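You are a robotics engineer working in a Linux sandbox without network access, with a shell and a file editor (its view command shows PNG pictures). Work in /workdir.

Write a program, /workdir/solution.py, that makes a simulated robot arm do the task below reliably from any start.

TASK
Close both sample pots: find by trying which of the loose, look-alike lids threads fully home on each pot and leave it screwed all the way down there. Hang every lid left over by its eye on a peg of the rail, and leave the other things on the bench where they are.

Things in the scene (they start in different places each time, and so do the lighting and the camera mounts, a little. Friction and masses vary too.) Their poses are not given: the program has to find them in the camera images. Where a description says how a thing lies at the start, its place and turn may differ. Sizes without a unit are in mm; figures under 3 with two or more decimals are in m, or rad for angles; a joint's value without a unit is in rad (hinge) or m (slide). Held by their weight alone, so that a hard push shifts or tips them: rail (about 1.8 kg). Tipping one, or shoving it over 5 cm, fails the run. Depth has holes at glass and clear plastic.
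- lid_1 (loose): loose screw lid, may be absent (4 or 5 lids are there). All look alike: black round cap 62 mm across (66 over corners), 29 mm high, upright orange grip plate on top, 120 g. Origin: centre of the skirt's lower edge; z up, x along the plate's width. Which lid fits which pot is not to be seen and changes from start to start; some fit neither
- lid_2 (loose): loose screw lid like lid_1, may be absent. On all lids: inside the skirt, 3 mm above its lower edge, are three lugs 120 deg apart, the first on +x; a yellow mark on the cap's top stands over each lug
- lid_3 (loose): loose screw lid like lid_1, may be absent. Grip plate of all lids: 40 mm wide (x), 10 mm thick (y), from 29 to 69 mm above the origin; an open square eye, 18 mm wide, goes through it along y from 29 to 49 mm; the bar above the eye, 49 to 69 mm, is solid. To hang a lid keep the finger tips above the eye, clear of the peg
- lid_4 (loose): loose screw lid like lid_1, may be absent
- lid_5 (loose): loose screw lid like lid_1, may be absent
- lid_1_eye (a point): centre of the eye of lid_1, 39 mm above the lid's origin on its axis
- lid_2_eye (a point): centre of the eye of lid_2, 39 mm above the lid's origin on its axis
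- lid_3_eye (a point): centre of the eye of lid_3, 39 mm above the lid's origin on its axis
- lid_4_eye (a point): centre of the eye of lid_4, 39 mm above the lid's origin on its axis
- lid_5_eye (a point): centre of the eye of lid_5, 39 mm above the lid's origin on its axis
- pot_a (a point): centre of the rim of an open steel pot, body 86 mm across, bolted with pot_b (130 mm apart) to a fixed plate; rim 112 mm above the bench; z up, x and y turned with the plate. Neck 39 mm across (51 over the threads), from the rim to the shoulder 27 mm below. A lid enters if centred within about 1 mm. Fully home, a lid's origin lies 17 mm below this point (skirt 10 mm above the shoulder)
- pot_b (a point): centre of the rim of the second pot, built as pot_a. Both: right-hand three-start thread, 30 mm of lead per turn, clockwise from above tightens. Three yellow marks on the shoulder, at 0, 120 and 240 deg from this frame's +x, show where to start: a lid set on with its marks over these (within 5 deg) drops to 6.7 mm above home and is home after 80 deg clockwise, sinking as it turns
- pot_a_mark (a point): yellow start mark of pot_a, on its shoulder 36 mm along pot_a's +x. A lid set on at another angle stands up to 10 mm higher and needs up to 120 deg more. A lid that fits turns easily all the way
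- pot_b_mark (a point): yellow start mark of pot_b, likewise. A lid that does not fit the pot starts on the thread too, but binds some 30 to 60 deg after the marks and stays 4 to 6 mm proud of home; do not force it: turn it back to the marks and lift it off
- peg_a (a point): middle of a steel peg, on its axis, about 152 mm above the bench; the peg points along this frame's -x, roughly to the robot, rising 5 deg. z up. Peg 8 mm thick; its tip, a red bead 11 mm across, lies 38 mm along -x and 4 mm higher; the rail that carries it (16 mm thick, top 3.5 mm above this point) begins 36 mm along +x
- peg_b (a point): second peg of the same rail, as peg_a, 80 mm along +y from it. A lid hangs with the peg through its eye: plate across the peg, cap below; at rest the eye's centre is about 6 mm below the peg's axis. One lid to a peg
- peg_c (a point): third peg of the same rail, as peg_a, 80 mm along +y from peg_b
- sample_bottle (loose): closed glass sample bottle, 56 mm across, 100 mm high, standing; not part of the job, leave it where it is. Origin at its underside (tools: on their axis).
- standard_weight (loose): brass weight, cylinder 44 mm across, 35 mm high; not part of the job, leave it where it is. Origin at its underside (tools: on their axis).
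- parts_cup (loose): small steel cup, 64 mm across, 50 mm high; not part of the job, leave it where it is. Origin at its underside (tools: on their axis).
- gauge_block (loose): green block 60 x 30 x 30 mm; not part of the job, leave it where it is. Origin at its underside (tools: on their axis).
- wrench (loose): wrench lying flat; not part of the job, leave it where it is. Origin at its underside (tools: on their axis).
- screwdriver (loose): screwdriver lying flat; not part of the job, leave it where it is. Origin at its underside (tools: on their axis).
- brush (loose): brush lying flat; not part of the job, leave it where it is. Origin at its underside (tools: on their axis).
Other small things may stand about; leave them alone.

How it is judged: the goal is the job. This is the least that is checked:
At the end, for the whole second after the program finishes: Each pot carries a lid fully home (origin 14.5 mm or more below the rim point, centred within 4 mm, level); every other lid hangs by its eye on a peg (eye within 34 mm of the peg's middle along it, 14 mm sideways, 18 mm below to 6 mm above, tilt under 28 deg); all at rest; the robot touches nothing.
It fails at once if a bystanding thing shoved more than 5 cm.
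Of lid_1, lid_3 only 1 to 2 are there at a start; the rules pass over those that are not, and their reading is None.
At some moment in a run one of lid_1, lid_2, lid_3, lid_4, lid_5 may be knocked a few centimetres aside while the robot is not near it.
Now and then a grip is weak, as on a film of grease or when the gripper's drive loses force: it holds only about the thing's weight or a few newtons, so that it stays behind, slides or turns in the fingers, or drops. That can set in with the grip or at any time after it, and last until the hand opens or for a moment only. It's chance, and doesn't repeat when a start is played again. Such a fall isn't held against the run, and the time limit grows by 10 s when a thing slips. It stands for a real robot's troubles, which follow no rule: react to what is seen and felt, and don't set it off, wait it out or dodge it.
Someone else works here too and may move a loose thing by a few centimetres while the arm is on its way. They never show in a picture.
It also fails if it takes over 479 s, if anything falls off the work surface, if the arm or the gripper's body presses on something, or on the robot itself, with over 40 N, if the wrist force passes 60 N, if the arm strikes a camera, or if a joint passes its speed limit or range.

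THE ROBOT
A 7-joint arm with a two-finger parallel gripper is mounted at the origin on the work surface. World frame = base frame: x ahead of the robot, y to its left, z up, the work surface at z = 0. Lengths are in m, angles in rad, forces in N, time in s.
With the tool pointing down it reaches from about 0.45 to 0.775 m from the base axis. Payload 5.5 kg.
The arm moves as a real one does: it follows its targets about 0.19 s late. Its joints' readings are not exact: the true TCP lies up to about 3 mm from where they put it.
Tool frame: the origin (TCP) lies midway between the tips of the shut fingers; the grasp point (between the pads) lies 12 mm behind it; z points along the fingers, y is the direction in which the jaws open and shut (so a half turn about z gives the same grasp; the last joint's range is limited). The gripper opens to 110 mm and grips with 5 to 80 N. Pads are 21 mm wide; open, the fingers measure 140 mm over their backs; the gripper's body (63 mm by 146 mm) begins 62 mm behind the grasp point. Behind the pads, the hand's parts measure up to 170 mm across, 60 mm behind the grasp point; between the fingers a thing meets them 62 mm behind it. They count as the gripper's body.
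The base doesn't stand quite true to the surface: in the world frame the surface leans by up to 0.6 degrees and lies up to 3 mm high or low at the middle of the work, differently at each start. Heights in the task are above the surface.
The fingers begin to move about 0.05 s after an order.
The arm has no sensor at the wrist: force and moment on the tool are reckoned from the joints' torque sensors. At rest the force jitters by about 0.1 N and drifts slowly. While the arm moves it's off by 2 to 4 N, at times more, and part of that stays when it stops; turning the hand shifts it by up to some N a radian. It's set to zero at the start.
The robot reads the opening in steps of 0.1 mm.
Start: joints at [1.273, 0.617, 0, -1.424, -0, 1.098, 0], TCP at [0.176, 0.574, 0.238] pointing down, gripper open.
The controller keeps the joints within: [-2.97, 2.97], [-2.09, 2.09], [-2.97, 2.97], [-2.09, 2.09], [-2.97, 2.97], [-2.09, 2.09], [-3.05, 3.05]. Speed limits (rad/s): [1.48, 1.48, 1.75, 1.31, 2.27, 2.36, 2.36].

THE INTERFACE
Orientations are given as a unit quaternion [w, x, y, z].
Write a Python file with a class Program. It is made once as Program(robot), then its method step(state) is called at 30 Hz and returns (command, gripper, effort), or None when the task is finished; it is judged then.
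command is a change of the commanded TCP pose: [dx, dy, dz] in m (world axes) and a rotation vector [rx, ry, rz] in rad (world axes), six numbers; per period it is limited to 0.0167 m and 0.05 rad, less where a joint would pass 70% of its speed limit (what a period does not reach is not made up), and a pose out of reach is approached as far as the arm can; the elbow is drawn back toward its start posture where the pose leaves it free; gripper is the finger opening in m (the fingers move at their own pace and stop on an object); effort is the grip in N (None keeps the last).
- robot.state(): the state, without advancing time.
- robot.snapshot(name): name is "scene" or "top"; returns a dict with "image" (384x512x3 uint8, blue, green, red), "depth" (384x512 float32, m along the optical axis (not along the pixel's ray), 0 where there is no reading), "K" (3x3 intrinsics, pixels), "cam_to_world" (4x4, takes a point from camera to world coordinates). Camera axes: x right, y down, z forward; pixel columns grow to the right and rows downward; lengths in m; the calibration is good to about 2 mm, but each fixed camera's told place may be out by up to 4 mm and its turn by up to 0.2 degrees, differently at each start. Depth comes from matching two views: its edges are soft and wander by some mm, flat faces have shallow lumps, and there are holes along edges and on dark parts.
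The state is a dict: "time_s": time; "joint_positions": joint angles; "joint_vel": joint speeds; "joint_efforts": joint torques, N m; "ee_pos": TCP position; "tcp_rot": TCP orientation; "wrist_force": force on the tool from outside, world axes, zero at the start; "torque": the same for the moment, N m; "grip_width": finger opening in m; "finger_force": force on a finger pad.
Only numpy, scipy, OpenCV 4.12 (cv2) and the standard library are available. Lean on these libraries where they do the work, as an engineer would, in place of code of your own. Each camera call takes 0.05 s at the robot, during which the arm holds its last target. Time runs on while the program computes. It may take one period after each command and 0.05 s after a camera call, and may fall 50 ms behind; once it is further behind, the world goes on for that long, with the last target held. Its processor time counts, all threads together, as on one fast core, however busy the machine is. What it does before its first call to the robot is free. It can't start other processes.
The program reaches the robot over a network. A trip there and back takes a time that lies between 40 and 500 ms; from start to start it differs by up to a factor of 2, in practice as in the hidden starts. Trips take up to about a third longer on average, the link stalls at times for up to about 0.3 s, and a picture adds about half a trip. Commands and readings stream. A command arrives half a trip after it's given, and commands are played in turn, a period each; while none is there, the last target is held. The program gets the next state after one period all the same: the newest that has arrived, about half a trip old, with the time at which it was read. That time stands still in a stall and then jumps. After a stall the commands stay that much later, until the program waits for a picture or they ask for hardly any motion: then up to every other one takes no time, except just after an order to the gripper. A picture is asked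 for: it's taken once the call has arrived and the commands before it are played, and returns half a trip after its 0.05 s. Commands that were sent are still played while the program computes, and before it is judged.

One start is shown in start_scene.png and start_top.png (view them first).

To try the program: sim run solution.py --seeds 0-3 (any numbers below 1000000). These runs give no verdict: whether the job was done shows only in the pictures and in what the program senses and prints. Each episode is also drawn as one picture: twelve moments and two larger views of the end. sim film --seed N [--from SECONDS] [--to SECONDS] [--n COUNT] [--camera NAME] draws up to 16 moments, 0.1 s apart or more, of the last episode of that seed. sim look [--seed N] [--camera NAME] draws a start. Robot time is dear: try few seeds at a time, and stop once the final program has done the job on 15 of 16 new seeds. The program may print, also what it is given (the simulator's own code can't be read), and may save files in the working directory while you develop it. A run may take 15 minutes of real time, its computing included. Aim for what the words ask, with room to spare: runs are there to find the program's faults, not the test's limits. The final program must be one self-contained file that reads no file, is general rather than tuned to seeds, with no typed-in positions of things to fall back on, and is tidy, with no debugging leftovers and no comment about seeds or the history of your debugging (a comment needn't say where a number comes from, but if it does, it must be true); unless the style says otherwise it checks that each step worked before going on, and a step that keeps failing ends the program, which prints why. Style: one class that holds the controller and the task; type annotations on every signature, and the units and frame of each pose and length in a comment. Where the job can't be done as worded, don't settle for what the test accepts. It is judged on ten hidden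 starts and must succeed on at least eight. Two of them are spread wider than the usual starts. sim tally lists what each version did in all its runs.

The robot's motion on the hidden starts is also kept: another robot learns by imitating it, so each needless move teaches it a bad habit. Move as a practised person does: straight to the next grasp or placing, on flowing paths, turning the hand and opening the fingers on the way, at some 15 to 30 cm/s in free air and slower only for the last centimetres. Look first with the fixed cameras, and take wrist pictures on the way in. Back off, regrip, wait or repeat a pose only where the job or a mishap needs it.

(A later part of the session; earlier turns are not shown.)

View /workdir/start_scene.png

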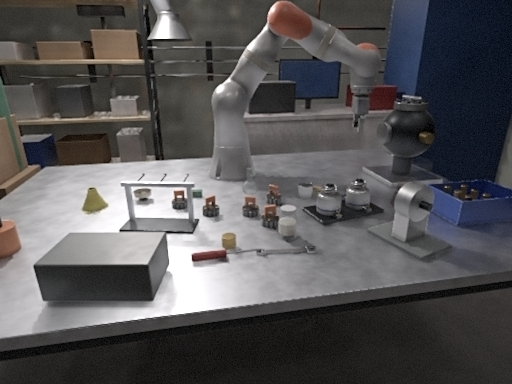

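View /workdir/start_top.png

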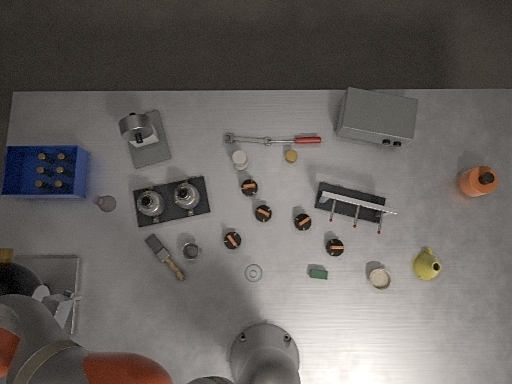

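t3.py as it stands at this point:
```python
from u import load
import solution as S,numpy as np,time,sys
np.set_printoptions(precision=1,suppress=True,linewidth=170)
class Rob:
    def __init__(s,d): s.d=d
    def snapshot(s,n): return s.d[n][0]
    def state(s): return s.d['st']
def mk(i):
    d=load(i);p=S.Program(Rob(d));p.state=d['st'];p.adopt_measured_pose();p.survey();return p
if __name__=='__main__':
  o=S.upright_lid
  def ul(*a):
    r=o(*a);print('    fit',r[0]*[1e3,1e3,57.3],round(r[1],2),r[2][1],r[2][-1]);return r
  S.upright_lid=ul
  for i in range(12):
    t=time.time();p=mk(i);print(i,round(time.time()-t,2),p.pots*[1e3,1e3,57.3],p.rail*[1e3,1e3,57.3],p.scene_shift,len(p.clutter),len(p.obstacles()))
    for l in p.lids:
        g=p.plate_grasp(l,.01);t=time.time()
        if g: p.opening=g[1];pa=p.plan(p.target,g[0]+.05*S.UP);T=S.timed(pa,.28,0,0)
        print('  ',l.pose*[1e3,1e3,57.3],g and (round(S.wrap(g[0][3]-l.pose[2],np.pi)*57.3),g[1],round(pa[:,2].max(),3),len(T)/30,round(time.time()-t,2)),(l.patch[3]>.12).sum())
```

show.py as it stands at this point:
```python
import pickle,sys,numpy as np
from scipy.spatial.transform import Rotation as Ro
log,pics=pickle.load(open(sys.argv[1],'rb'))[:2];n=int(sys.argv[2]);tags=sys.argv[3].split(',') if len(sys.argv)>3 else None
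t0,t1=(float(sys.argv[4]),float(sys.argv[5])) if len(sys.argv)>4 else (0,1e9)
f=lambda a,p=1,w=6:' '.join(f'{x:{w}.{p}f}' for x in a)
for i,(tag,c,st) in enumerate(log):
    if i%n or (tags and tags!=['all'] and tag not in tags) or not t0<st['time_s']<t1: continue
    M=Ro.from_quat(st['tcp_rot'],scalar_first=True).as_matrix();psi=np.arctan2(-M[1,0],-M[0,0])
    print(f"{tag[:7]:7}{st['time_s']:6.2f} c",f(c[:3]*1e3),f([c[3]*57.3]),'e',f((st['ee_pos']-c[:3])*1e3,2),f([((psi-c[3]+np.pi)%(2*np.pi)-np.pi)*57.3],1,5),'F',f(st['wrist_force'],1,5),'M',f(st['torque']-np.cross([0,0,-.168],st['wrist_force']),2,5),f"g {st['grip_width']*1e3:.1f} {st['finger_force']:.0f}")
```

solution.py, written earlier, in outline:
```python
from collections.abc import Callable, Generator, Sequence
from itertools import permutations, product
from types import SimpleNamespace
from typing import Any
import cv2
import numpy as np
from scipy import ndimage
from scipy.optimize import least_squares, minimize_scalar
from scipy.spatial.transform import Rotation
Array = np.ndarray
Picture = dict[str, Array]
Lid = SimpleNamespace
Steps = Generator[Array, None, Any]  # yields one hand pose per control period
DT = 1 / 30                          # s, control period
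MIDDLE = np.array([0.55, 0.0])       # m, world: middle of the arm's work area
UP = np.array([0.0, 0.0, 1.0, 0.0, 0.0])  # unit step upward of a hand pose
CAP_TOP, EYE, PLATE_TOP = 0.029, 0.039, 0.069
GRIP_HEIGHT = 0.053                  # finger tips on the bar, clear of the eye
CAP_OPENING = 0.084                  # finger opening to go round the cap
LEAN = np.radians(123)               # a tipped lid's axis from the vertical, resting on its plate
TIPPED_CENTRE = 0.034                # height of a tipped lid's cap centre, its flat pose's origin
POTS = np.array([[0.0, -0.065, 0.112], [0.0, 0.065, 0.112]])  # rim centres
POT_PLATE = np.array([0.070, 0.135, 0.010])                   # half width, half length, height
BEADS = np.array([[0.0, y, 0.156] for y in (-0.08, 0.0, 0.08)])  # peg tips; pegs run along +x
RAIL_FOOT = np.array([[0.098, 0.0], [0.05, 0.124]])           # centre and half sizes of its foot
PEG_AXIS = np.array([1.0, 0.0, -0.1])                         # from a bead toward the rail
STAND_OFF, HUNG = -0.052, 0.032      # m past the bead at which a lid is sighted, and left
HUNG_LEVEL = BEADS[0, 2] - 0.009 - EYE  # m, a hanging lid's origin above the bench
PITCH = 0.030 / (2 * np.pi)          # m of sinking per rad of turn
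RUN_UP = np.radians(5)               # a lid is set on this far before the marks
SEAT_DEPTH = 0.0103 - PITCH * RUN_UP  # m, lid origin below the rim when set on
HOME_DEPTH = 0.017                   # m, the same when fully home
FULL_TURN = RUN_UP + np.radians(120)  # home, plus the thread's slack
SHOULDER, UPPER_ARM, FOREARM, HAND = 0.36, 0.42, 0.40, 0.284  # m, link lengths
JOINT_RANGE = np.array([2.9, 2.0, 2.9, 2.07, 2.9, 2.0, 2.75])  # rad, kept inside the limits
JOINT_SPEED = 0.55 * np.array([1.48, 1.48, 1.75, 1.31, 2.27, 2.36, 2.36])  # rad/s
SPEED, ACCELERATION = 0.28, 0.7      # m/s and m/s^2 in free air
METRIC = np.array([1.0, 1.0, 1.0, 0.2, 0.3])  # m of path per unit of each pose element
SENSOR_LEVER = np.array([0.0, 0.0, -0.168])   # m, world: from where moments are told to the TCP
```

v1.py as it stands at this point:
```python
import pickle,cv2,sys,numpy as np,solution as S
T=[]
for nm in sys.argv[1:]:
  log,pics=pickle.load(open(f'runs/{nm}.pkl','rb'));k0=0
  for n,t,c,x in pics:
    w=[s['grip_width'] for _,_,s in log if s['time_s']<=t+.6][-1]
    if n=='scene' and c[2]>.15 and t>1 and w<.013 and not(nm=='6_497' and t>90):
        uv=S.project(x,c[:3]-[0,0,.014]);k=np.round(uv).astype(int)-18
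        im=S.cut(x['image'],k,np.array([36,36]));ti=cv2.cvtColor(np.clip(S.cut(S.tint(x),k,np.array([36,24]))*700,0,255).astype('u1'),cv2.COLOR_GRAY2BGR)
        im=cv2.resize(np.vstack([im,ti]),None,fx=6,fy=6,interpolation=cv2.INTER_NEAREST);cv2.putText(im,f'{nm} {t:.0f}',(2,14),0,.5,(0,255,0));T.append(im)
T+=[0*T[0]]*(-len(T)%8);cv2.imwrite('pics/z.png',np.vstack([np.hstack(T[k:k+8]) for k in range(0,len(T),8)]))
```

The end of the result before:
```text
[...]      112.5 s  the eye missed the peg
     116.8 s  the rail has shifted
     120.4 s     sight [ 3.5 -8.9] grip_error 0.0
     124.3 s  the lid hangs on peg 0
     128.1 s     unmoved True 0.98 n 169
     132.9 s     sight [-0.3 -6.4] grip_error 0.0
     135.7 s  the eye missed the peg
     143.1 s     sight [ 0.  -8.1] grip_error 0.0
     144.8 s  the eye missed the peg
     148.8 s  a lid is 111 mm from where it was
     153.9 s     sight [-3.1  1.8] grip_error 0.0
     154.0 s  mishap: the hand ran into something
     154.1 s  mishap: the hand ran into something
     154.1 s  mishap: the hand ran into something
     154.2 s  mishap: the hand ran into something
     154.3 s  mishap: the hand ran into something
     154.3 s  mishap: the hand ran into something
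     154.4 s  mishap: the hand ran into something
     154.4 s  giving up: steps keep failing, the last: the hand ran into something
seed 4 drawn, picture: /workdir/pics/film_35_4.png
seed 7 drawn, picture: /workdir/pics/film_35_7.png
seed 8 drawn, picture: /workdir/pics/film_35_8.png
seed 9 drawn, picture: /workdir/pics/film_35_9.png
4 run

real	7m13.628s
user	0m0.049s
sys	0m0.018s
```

```bash
cd /workdir && cat > t14.py <<'E'
from t3 import *
from solution import *
np.set_printoptions(precision=1,suppress=True,linewidth=170)
T=[]
for i in range(12):
    p=mk(i);sc=p.first_scene;print(i,'bead',p.rail_shift,'pot',p.pot_shift,'bench',p.bench*1e3,'raw',relief(p.first_top)[2]*1e3,relief(sc)[2]*1e3)
    for l in p.lids:
        s,m=plate_shift(sc,[[place(p.bench,l.pose,q) for q in PLATE_PARTS]],p.rail_shift,4);print('      ',l.pose[:2]*1e3,s,round(m,2))
    uv=project(sc,place(p.bench,p.rail,BEADS));k=np.round(uv.mean(0)).astype(int)-[36,12]
    im=cv2.resize(np.vstack([cut(sc['image'],k,np.array([72,28])),cv2.cvtColor(np.clip(cut(red_spots(sc),k,np.array([72,28]))*1500,0,255).astype('u1'),8)]),None,fx=8,fy=8,interpolation=0)
    for q in uv:
        for dy in (0,28):
            cv2.circle(im,tuple(((q+p.rail_shift-k+[.5,.5+dy])*8).astype(int)),12,(0,255,0))
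    cv2.putText(im,str(i),(2,14),0,.5,(0,255,0));T.append(im)
cv2.imwrite('pics/z.png',np.vstack([np.hstack(T[k:k+3]) for k in range(0,12,3)]))
E
python3 t14.py | grep -v found
```

View /workdir/pics/z.png

```text
0 bead [-0.1 -2.6] pot [-0.6 -2.1] bench [-1.8  7.4  2.6] raw [ 0.3  6.6 11.4] [-4.   8.3  9.6]
       [549.1 -56.1] [-0.4 -3.7] 0.52
       [548.2  78.4] [-0.8 -2.4] 0.93
       [440.2 -33.4] [-0.5 -1.6] 0.72
       [430.9 168.4] [-0.7 -1.7] 0.92
1 bead [-2.   0.8] pot [-2.4  1.3] bench [-8.   0.6 -0.2] raw [-10.1   2.1   2.1] [-5.9 -1.  -3.4]
       [556.1 122.8] [-2.3 -1. ] 0.68
       [ 506.  -185.9] [-3.5  1.6] 0.25
       [470.8 -27.5] [-2.3  1.3] 0.95
       [ 415.8 -142.9] [-2.6  1.7] 0.91
2 bead [1.4 0.4] pot [0.7 0.9] bench [2.7 7.4 0.6] raw [3.8 6.9 9.2] [ 1.6  7.9 -4.4]
       [631.4  40.2] [ 2.4 -1.5] 0.6
       [ 634.7 -191. ] [1.5 0.9] 0.87
       [ 502.5 -129.8] [ 1.1 -0.3] 0.84
       [482.8 -21.6] [0.4 0.9] 0.91
3 bead [0.7 1.2] pot [0.9 1.8] bench [11.   1.1 -1. ] raw [10.2  0.6 -4.1] [11.8  1.6 -4.1]
       [682.2  80.3] [0.4 1.5] 0.84
       [570.6 -81.7] [0.7 1.6] 0.93
       [ 565.3 -257.9] [1.4 1.9] 0.9
       [474.2 118. ] [0.7 2. ] 0.9
       [ 459.3 -126.4] [0.8 1.2] 0.87
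4 bead [-1.7 -2.4] pot [-1.4 -2.5] bench [-7.1 -1.7  0.5] raw [-4.7  0.1 -3.7] [-9.5 -3.5  7.4]
       [ 668.5 -102.7] [-1.  -3.1] 0.91
       [517.8 -69. ] [-1.4 -2.4] 0.92
       [475.2  20.4] [-1.2 -2.2] 0.95
       [ 442.5 -245.4] [-1.8 -2.3] 0.91
5 bead [-1.5 -0.7] pot [-1.2 -0.2] bench [-0.7  8.5 -0.7] raw [-0.2  9.4 -5.9] [-1.3  7.6  0.6]
       [550.6  95.1] [-1.1  1.6] 0.68
       [472.   20.4] [-1.1  0. ] 0.94
       [457.3 120.6] [-0.8  1.3] 0.69
       [ 447.1 -123.3] [-1.1  0.1] 0.84
6 bead [ 0.2 -0.2] pot [-0.1 -0.2] bench [-6.1  2.  -0.2] raw [-6.6  1.2 -3.4] [-5.6  2.8  2.1]
       [622.9 -80.3] [-0.1 -0.3] 0.95
       [ 522.5 -142.3] [-0.9  3. ] 0.82
       [468.5  -6.1] [-0.3 -0.2] 0.93
       [ 395.6 -226.3] [-0.8 -1.4] 0.76
7 bead [ 1.4 -1.3] pot [ 1.1 -0.6] bench [4.6 7.5 0.9] raw [6.1 6.9 2.9] [3.  8.1 4.1]
       [644.9  16. ] [ 2.  -0.9] 0.82
       [550.9  68.3] [ 1.6 -1. ] 0.69
       [ 498.6 -186.1] [ 5.  -0.1] 0.74
       [464.1   2. ] [ 1.  -0.3] 0.94
8 bead [1.  1.3] pot [0.7 1.1] bench [-2.1 -2.8 -0.1] raw [-2.9 -1.9  4.1] [-1.3 -3.6 -4.9]
       [651.9 -67.2] [1.  0.5] 0.89
       [ 539.8 -106.8] [0.8 1.3] 0.93
       [482.4 -33.7] [0.6 1.3] 0.93
       [436.4  76.2] [0.3 1.3] 0.94
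9 bead [-0.4 -1.5] pot [-0.4 -1.5] bench [-6.  -2.1 -0.1] raw [-6.8 -2.9  1.7] [-5.2 -1.3 -2.3]
       [587.4 -74.4] [0.4 2. ] 0.62
       [579.8  41.3] [-0.7  0.9] 0.74
       [484.4 -72.6] [-0.1 -0.5] 0.73
       [464.2  81.7] [-0.7 -0.3] 0.7
10 bead [ 1.3 -1.2] pot [1.1 0.1] bench [-5.8  6.   0.2] raw [-7.9  5.9  1.2] [-3.7  6.1  0.4]
       [ 658.8 -159.1] [ 1.4 -0.2] 0.94
       [604.6  61.4] [ 1.9 -3.9] 0.72
       [449.2 -29.7] [1.  0.2] 0.95
       [429.9 147.6] [0.8 0.3] 0.97
       [ 415.4 -198.1] [ 0.9 -0.1] 0.94
11 bead [-0.6  0.5] pot [-0.6  0.9] bench [ 2.2 -3.9 -1.5] raw [ 2.3 -3.7 -8.8] [ 2.  -4.1 -3. ]
       [561.9 103.1] [-0.7  0.4] 0.93
       [545.5 -67.2] [-0.6  0.8] 0.95
       [ 519.5 -207.8] [-0.5  1.3] 0.95
       [474.4  10. ] [-0.7  0.9] 0.92
       [ 432.4 -140.7] [-0.6  0.9] 0.95
```

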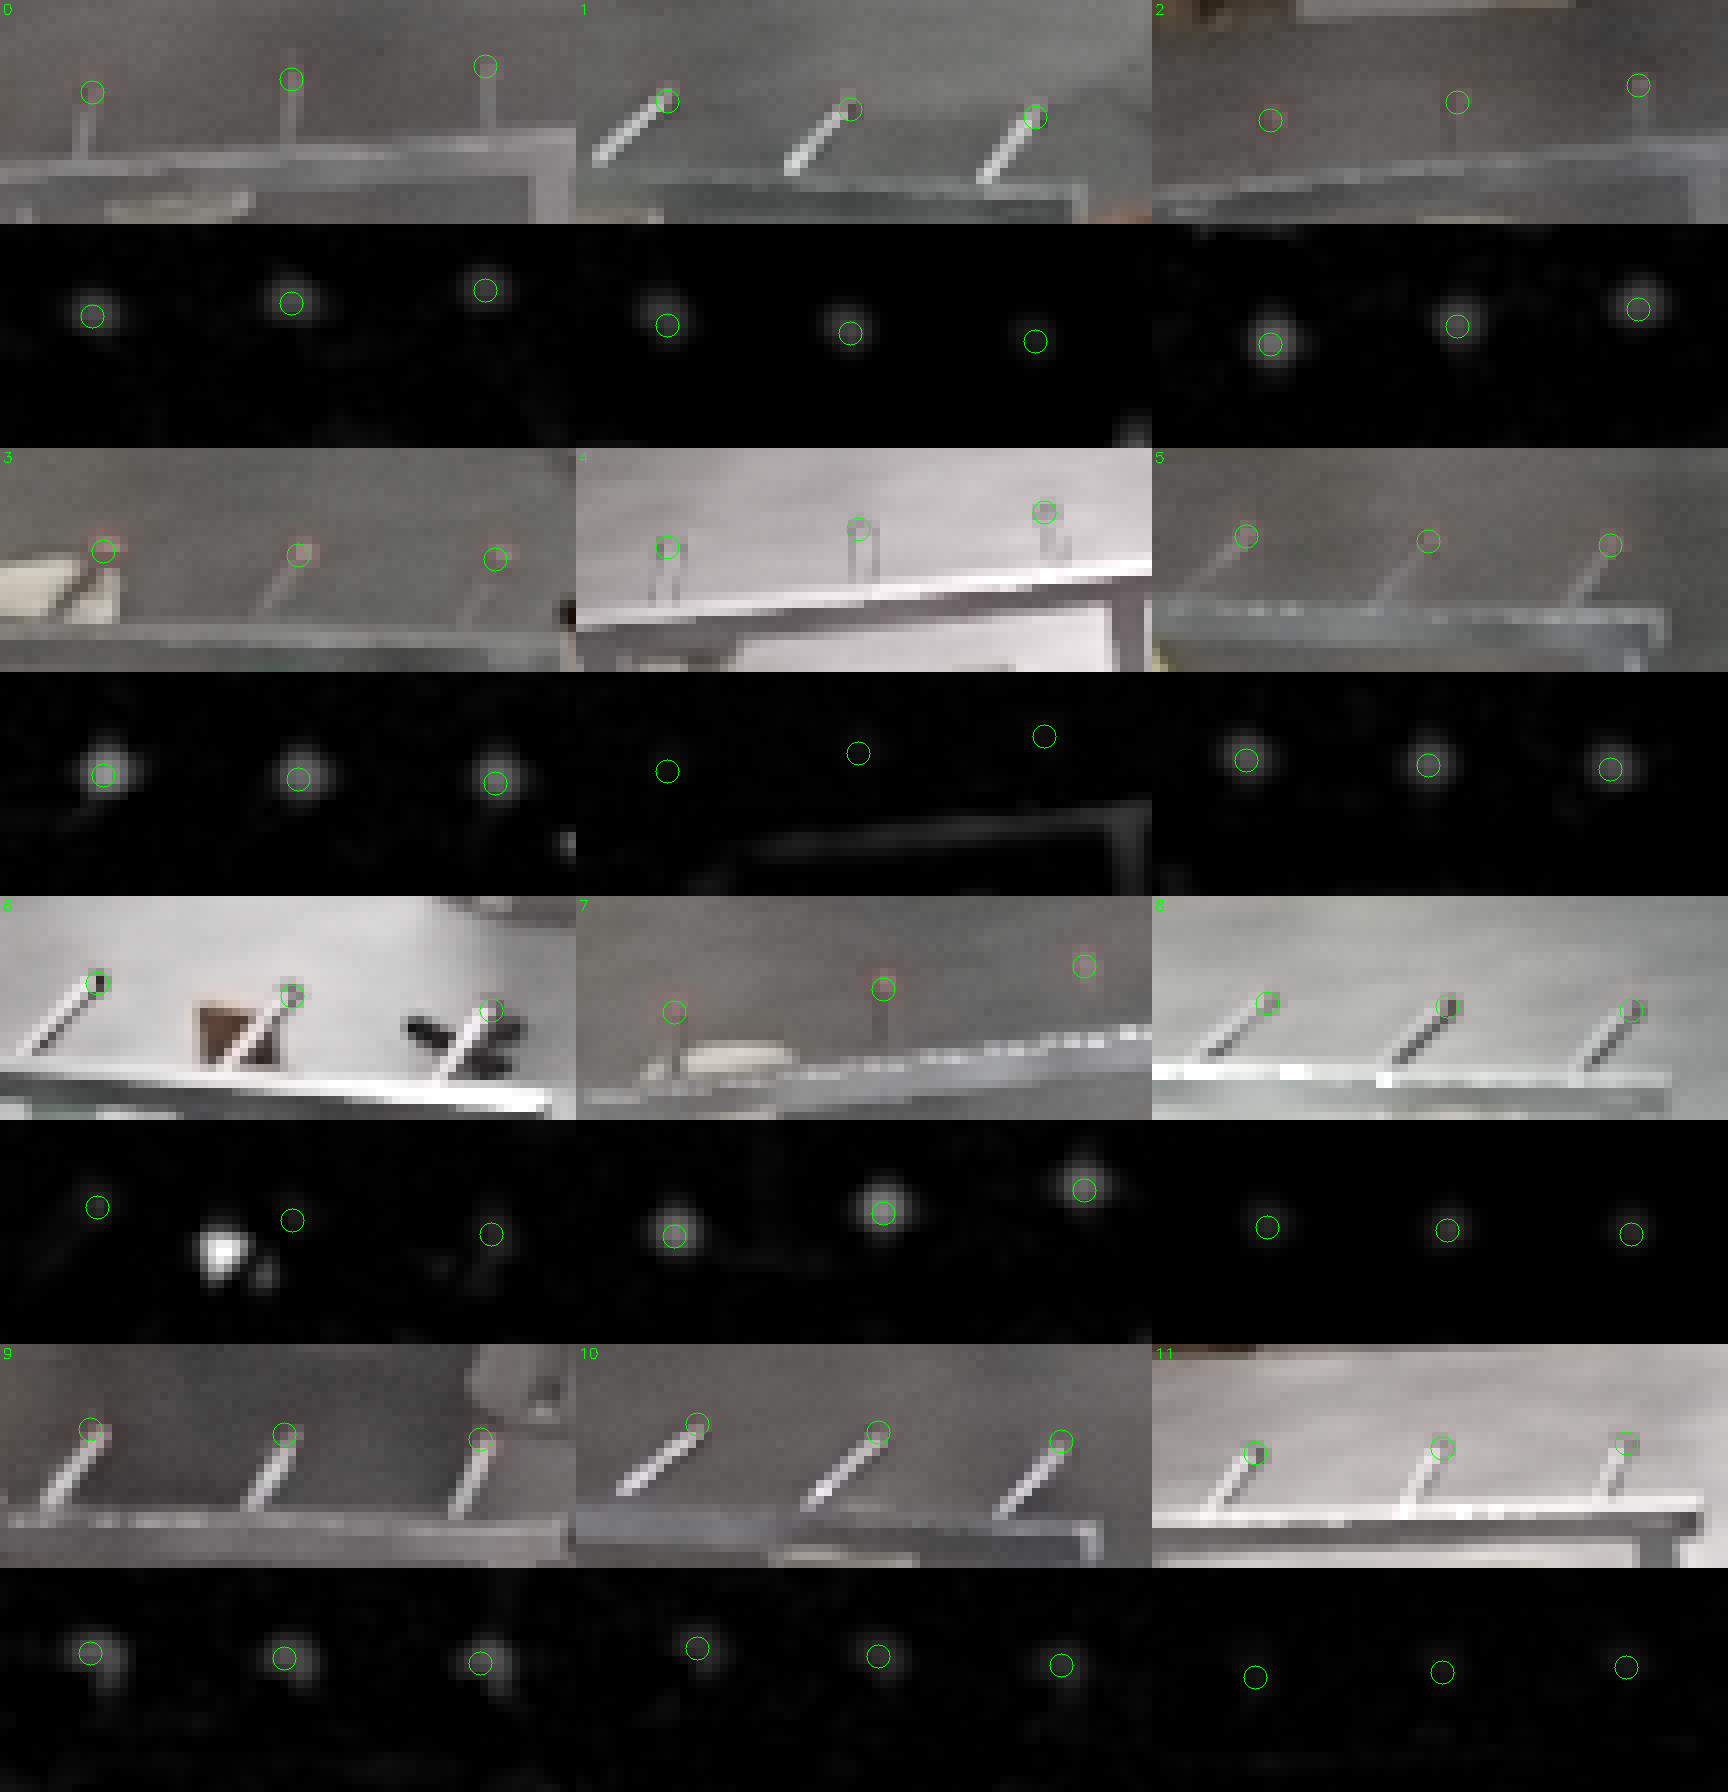

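```bash
cd /workdir && cat > t15.py <<'E'
from t3 import *
from solution import *
np.set_printoptions(precision=1,suppress=True,linewidth=170)
T=[]
for i in range(12):
    p=mk(i);sc=p.first_scene;g=sc['image'].mean(2)
    ys=np.arange(-.09,.0901,.003);dv=np.arange(-8,14,.1)
    e=project(sc,place(p.bench,p.rail,np.c_[np.full(len(ys),.074),ys,np.full(len(ys),.1555)]))
    pr=np.median(sample(g,e[:,None]+np.c_[np.full(len(dv),p.rail_shift[0]),dv],3),axis=0)
    o=[project(sc,place(p.bench,p.rail,[x,0,z]))[1]-e[30,1] for x,z in((.074,.1555),(.09,.1555),(.09,.1395))]
    im=np.full((260,440,3),255,'u1');cv2.polylines(im,[np.c_[(dv+8)*20,250-(pr-pr.min())/np.ptp(pr)*230].astype('i4')],False,(0,0,0))
    for q in o: x=int((q+p.rail_shift[1]+8)*20);cv2.line(im,(x,0),(x,260),(0,0,255))
    cv2.putText(im,f'{i} {np.ptp(pr):.0f}',(2,14),0,.5,(255,0,0));T.append(im)
cv2.imwrite('pics/z.png',np.vstack([np.hstack(T[k:k+4]) for k in range(0,12,4)]))
E
python3 t15.py >/dev/null; cp pics/z.png pics/z1.png; python3 v1.py r84274 r91027
```

View /workdir/pics/z1.png

View /workdir/pics/z.png

View /workdir/pics/film_35_9.png

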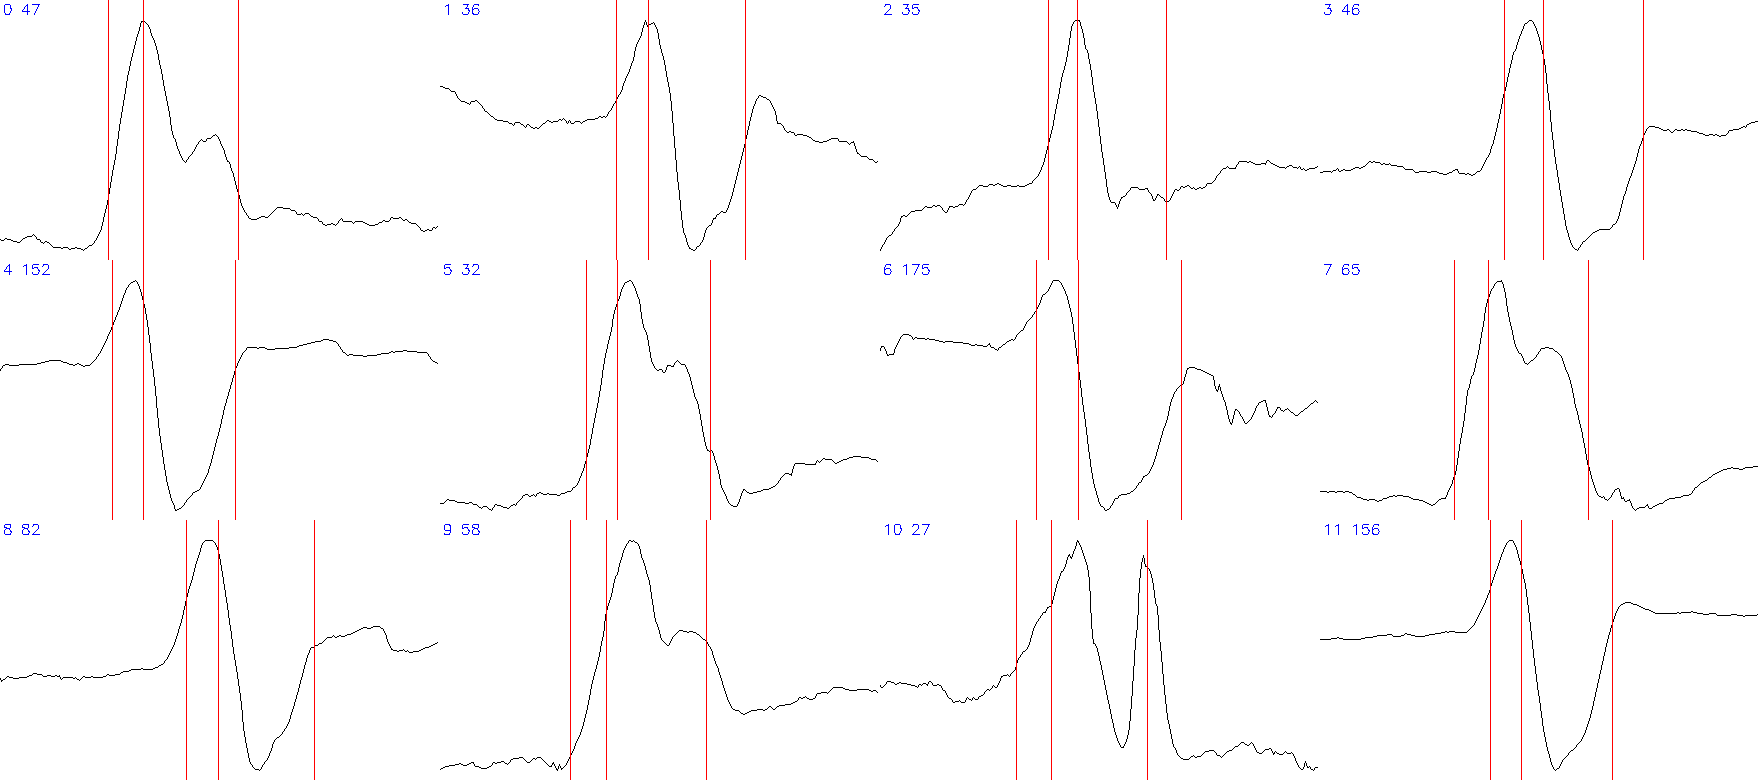

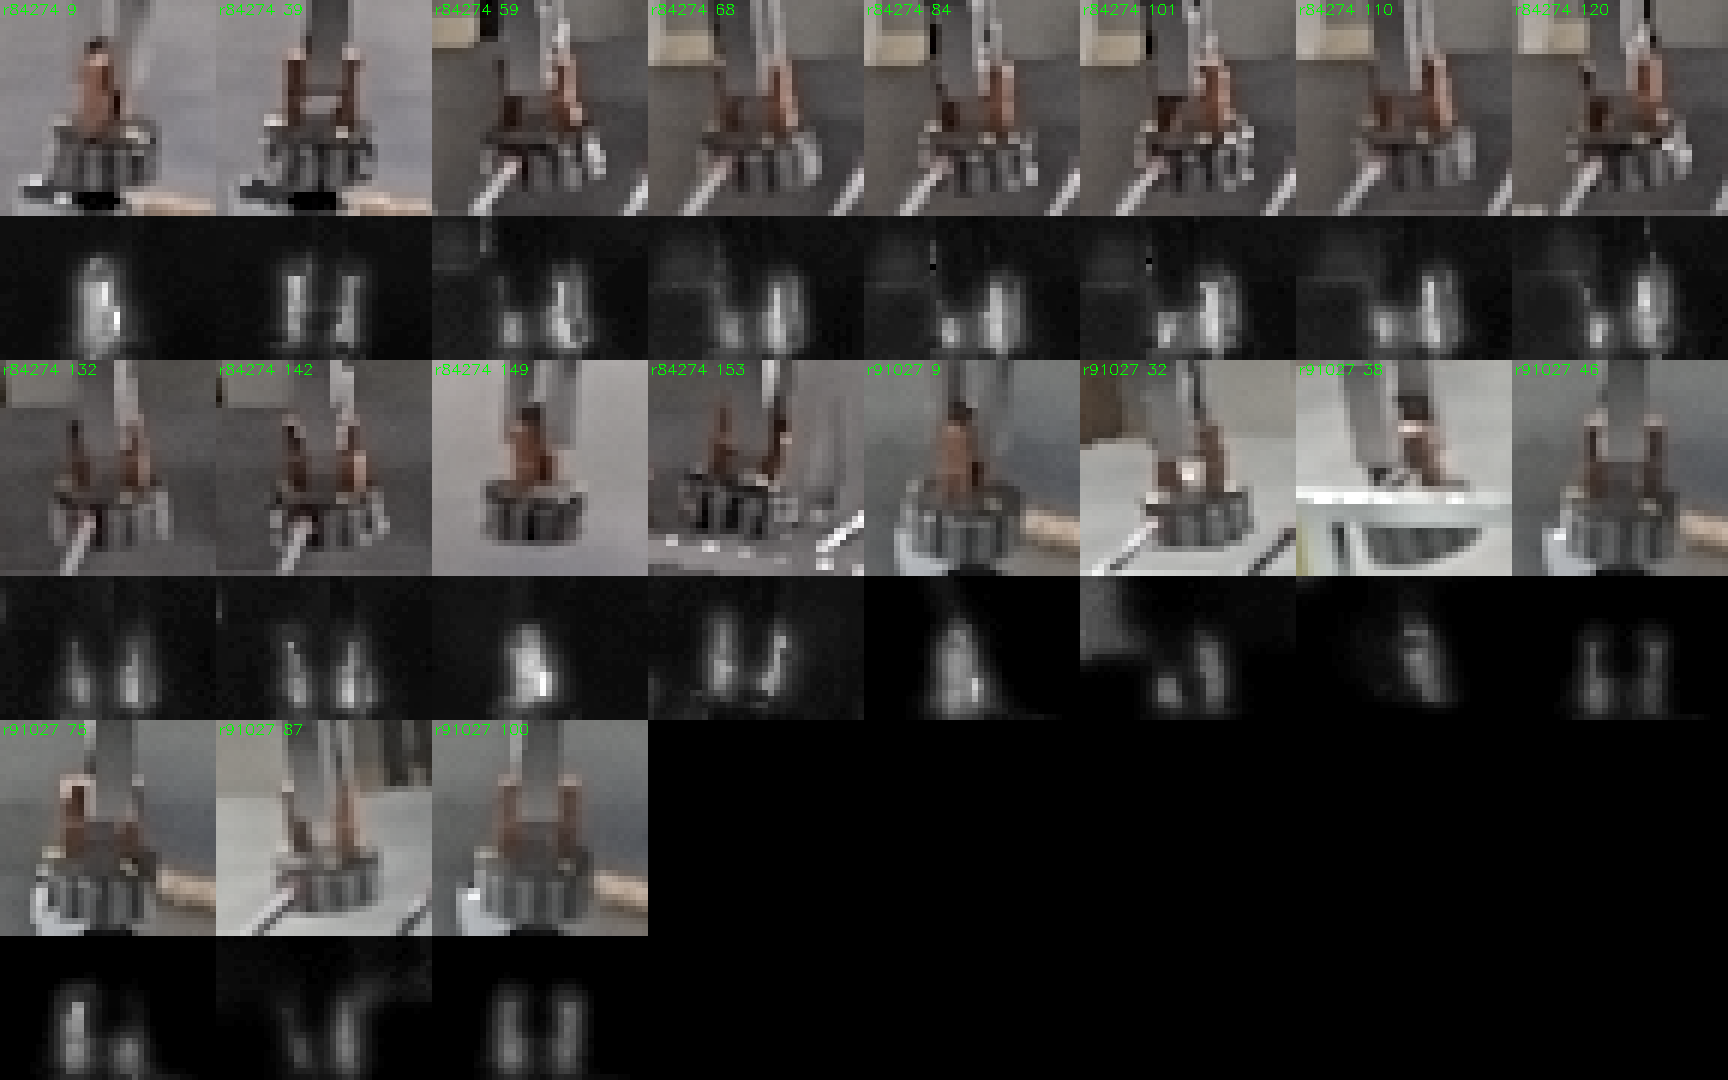

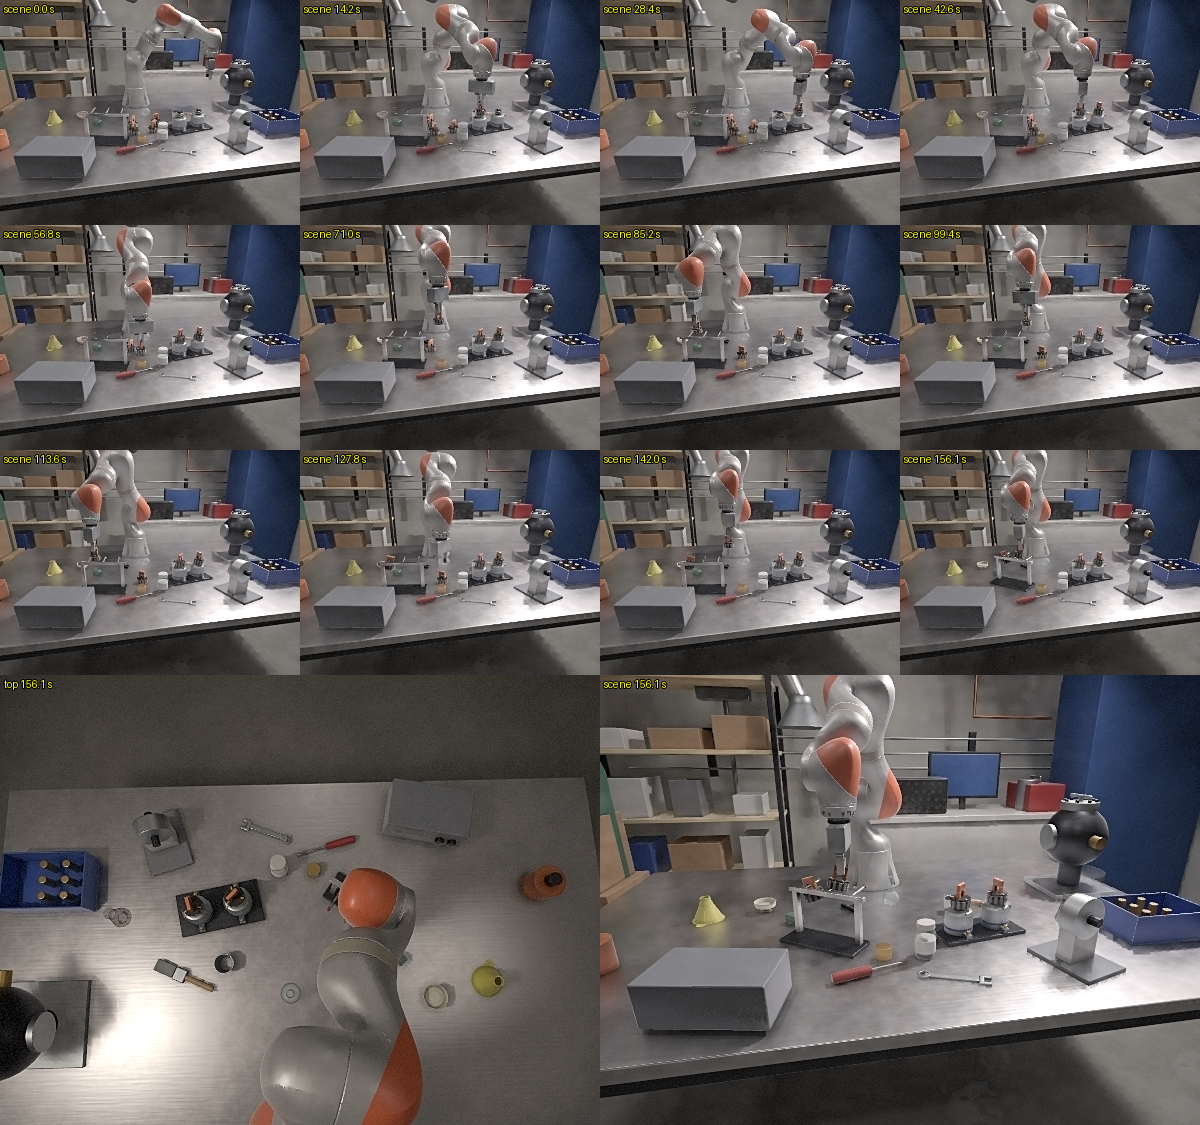

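```bash
cd /workdir && python3 show.py runs/r84274.pkl 3 all 143 148 | cut -c1-135; sim film --seed 9 --from 143.5 --to 148 --n 12 --camera scene
```

```text
hang   143.18 c  490.5 -220.5  186.2  -99.7 e   0.06   0.58   1.51   0.0 F  -4.9   1.0  -0.7 M -0.23 -0.97 -0.37 g 9.9 20
hang   143.28 c  491.1 -223.0  179.7  -99.7 e  -0.63   3.00   8.04  -0.0 F  -5.0   0.9  -0.7 M -0.23 -0.97 -0.36 g 9.9 20
hang   143.35 c  496.6 -225.1  176.7  -99.7 e  -6.07   5.07  11.03  -0.0 F  -5.0   1.0  -0.8 M -0.22 -0.98 -0.36 g 9.9 20
hang   143.48 c  498.7 -225.4  176.6  -99.7 e  -8.16   5.44  11.08  -0.0 F  -4.9   0.9  -0.9 M -0.20 -0.96 -0.35 g 9.9 20
hang   143.57 c  501.5 -225.9  176.6  -99.7 e -10.91   5.90  11.10  -0.0 F  -4.9   0.9  -0.8 M -0.21 -0.96 -0.36 g 9.9 20
hang   143.68 c  502.6 -226.1  176.6  -99.7 e -12.09   5.91  10.50   0.0 F  -4.9   1.1  -0.5 M -0.24 -0.98 -0.37 g 9.9 20
hang   143.78 c  503.0 -226.2  176.6  -99.7 e -12.28   4.94   7.86   0.0 F  -6.0   1.6  -0.3 M -0.32 -1.13 -0.42 g 9.9 20
hang   143.87 c  504.7 -226.5  176.6  -99.7 e -12.29   3.60   4.25  -0.0 F  -6.5   0.9  -1.6 M -0.19 -1.29 -0.44 g 9.9 20
hang   143.97 c  507.5 -226.9  176.5  -99.7 e -12.17   2.69   1.75  -0.0 F  -6.4   0.4  -2.0 M -0.07 -1.32 -0.42 g 9.9 20
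hang   144.07 c  510.2 -227.4  176.5  -99.7 e -11.93   2.24   0.63  -0.0 F  -6.9   0.8  -1.9 M -0.14 -1.43 -0.48 g 9.9 20
hang   144.16 c  513.0 -227.9  176.5  -99.7 e -12.63   2.24   0.31   0.0 F  -6.4   0.4  -2.0 M -0.04 -1.40 -0.44 g 9.9 20
hang   144.26 c  514.6 -228.1  176.5  -99.7 e -12.81   2.21   0.14  -0.0 F  -6.6   0.2  -1.9 M  0.00 -1.40 -0.41 g 9.9 20
hang   144.38 c  515.8 -228.3  176.5  -99.7 e -12.81   2.19   0.09  -0.0 F  -7.2  -0.1  -1.9 M  0.06 -1.49 -0.41 g 9.9 20
hang   144.47 c  517.5 -228.6  176.4  -99.7 e -12.81   2.19   0.07  -0.0 F  -6.8  -0.2  -2.1 M  0.09 -1.42 -0.39 g 9.9 20
hang   144.57 c  519.8 -229.0  176.4  -99.7 e -12.82   2.18   0.05  -0.0 F  -7.5   0.1  -3.1 M  0.09 -1.21 -0.36 g 9.9 20
hang   144.67 c  522.1 -229.4  176.4  -99.7 e -12.81   2.21  -0.15  -0.0 F  -9.0  -0.0  -6.7 M  0.20 -1.02 -0.33 g 9.9 20
hang   144.78 c  524.6 -229.8  176.4  -99.7 e -12.64   2.21  -0.20  -0.0 F  -8.1   0.1  -7.6 M  0.14 -1.08 -0.37 g 9.9 20
hang   144.87 c  524.0 -229.7  176.4  -99.7 e -10.36   1.82  -0.24  -0.0 F  -7.6   0.1  -7.8 M  0.16 -1.00 -0.33 g 9.9 20
hang   144.97 c  516.2 -228.4  176.4  -99.7 e  -0.85   0.20  -0.31  -0.0 F  -7.5   0.5  -7.4 M  0.04 -0.95 -0.35 g 9.9 20
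hang   145.07 c  506.3 -226.7  176.5  -99.7 e  10.81  -1.79  -0.40  -0.0 F  -7.5   0.5  -7.6 M  0.07 -0.96 -0.34 g 9.9 20
hang   145.18 c  496.5 -225.0  176.6  -99.7 e  22.78  -3.82  -0.50  -0.0 F  -7.4   0.3  -7.5 M  0.08 -0.94 -0.35 g 9.9 20
hang   145.28 c  490.6 -224.0  176.6  -99.7 e  30.69  -5.18  -0.58  -0.0 F  -7.4   0.4  -7.9 M  0.09 -0.93 -0.33 g 9.9 20
hang   145.38 c  489.9 -223.9  177.3  -99.7 e  33.21  -5.59  -1.23  -0.0 F  -6.1   0.4  -7.9 M  0.06 -0.75 -0.32 g 9.9 20
hang   145.46 c  489.9 -223.9  181.5  -99.7 e  32.52  -5.45  -5.53   0.0 F  -1.2  -0.1 -12.1 M  0.00 -0.71 -0.29 g 9.9 20
hang   145.57 c  489.9 -223.9  186.5  -99.7 e  27.07  -4.54 -10.46   0.0 F   0.2  -0.5 -12.4 M  0.09 -0.57 -0.18 g 9.9 20
hang   145.68 c  489.9 -223.9  192.6  -99.7 e  18.28  -3.08 -16.50   0.0 F  -0.2   0.2 -12.2 M  0.01 -0.46 -0.18 g 9.9 20
hang   145.78 c  489.6 -222.9  204.1  -98.9 e   9.98  -2.69 -27.90  -0.8 F  -2.7   0.1 -12.0 M  0.10 -0.73 -0.20 g 9.9 20
hang   145.88 c  488.1 -216.1  216.3  -97.1 e   5.77  -8.53 -39.95  -2.6 F  -3.0  -0.1 -12.8 M  0.16 -0.83 -0.21 g 9.9 20
hang   145.97 c  485.2 -201.2  227.8  -94.6 e   6.14 -22.96 -50.13  -5.1 F  -2.3   0.3 -13.5 M  0.04 -0.81 -0.25 g 9.9 20
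hang   146.08 c  481.8 -178.4  237.2  -91.5 e   8.42 -45.48 -56.11  -8.2 F  -2.4  -0.7 -14.4 M  0.30 -0.91 -0.21 g 9.9 20
hang   146.18 c  479.6 -153.4  243.6  -88.5 e  10.32 -70.48 -58.41 -11.2 F  -3.9  -0.6 -14.0 M  0.26 -1.05 -0.28 g 9.9 20
hang   146.27 c  478.6 -127.6  247.9  -85.7 e  11.09 -96.11 -56.73 -14.0 F  -3.8  -1.3 -14.9 M  0.29 -1.21 -0.32 g 9.9 20
hang   146.38 c  478.7 -101.5  250.9  -82.9 e  10.70 -120.26 -49.31 -15.9 F  -3.2  -1.6 -16.2 M  0.18 -1.24 -0.42 g 9.9 20
hang   146.48 c  479.2  -75.2  252.9  -80.2 e   8.50 -139.25 -39.31 -16.9 F  -3.8  -4.2 -15.5 M  0.36 -1.17 -0.40 g 9.9 20
hang   146.57 c  479.9  -48.8  254.1  -77.6 e   5.72 -153.18 -30.44 -17.5 F  -7.8  -2.3  -8.7 M  0.29 -1.09 -0.42 g 9.9 20
hang   146.68 c  480.1  -22.3  254.8  -75.0 e   2.94 -160.09 -21.52 -17.3 F  -7.7  -1.8  -3.2 M  0.37 -0.80 -0.26 g 9.9 20
hang   146.76 c  479.7    4.2  255.0  -72.4 e   1.62 -167.48 -15.55 -17.5 F  -8.2   0.1  -4.5 M  0.18 -0.85 -0.39 g 9.9 20
hang   146.86 c  478.6   30.8  254.9  -69.9 e   1.43 -169.43 -10.06 -17.2 F -12.1  -0.2  -3.1 M  0.31 -1.16 -0.52 g 9.9 20
hang   146.96 c  476.9   57.3  254.8  -67.4 e   3.04 -170.43  -5.94 -16.9 F  -5.5  -0.8  -3.3 M  0.33 -1.24 -0.38 g 9.9 20
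hang   147.07 c  474.8   83.7  254.4  -64.8 e   5.33 -166.57  -2.65 -16.3 F  -5.5  -1.5  -3.5 M  0.49 -1.23 -0.36 g 9.9 20
hang   147.18 c  472.9  110.2  253.9  -62.2 e   7.72 -164.56  -0.42 -16.0 F  -4.6  -0.4  -2.2 M  0.18 -1.00 -0.37 g 9.9 20
hang   147.28 c  471.6  136.6  253.0  -59.6 e   9.19 -166.82   1.20 -16.2 F  -5.0  -1.7  -3.2 M  0.52 -1.10 -0.35 g 9.9 20
hang   147.38 c  471.3  163.0  251.8  -57.0 e   9.05 -164.54   2.84 -16.0 F  -4.9  -1.1  -4.1 M  0.49 -1.13 -0.40 g 9.9 20
hang   147.48 c  472.6  188.9  250.0  -54.3 e   6.86 -163.89   4.77 -16.1 F  -4.8  -1.7  -2.6 M  0.49 -1.03 -0.37 g 9.9 20
hang   147.58 c  474.7  209.2  247.6  -52.2 e   3.21 -157.75   7.05 -15.7 F  -4.8  -0.3  -2.8 M  0.22 -1.02 -0.43 g 9.9 20
hang   147.67 c  476.7  222.6  244.7  -50.6 e  -0.29 -149.15   9.71 -15.2 F  -4.7  -0.6  -2.7 M  0.27 -1.00 -0.42 g 9.9 20
hang   147.76 c  477.7  228.7  241.2  -49.7 e  -2.98 -131.01  12.77 -13.7 F  -5.3  -2.1  -2.5 M  0.56 -1.08 -0.43 g 9.9 20
hang   147.88 c  477.8  229.3  240.0  -49.5 e  -4.64 -100.78  13.08 -10.8 F  -5.8  -2.3  -2.9 M  0.62 -1.18 -0.47 g 9.9 20
hang   147.97 c  477.8  229.3  240.0  -49.5 e  -4.96 -74.50  11.96  -8.2 F  -5.8  -2.6  -2.2 M  0.68 -1.16 -0.48 g 9.9 20
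picture: /workdir/pics/part_7_9.png
```

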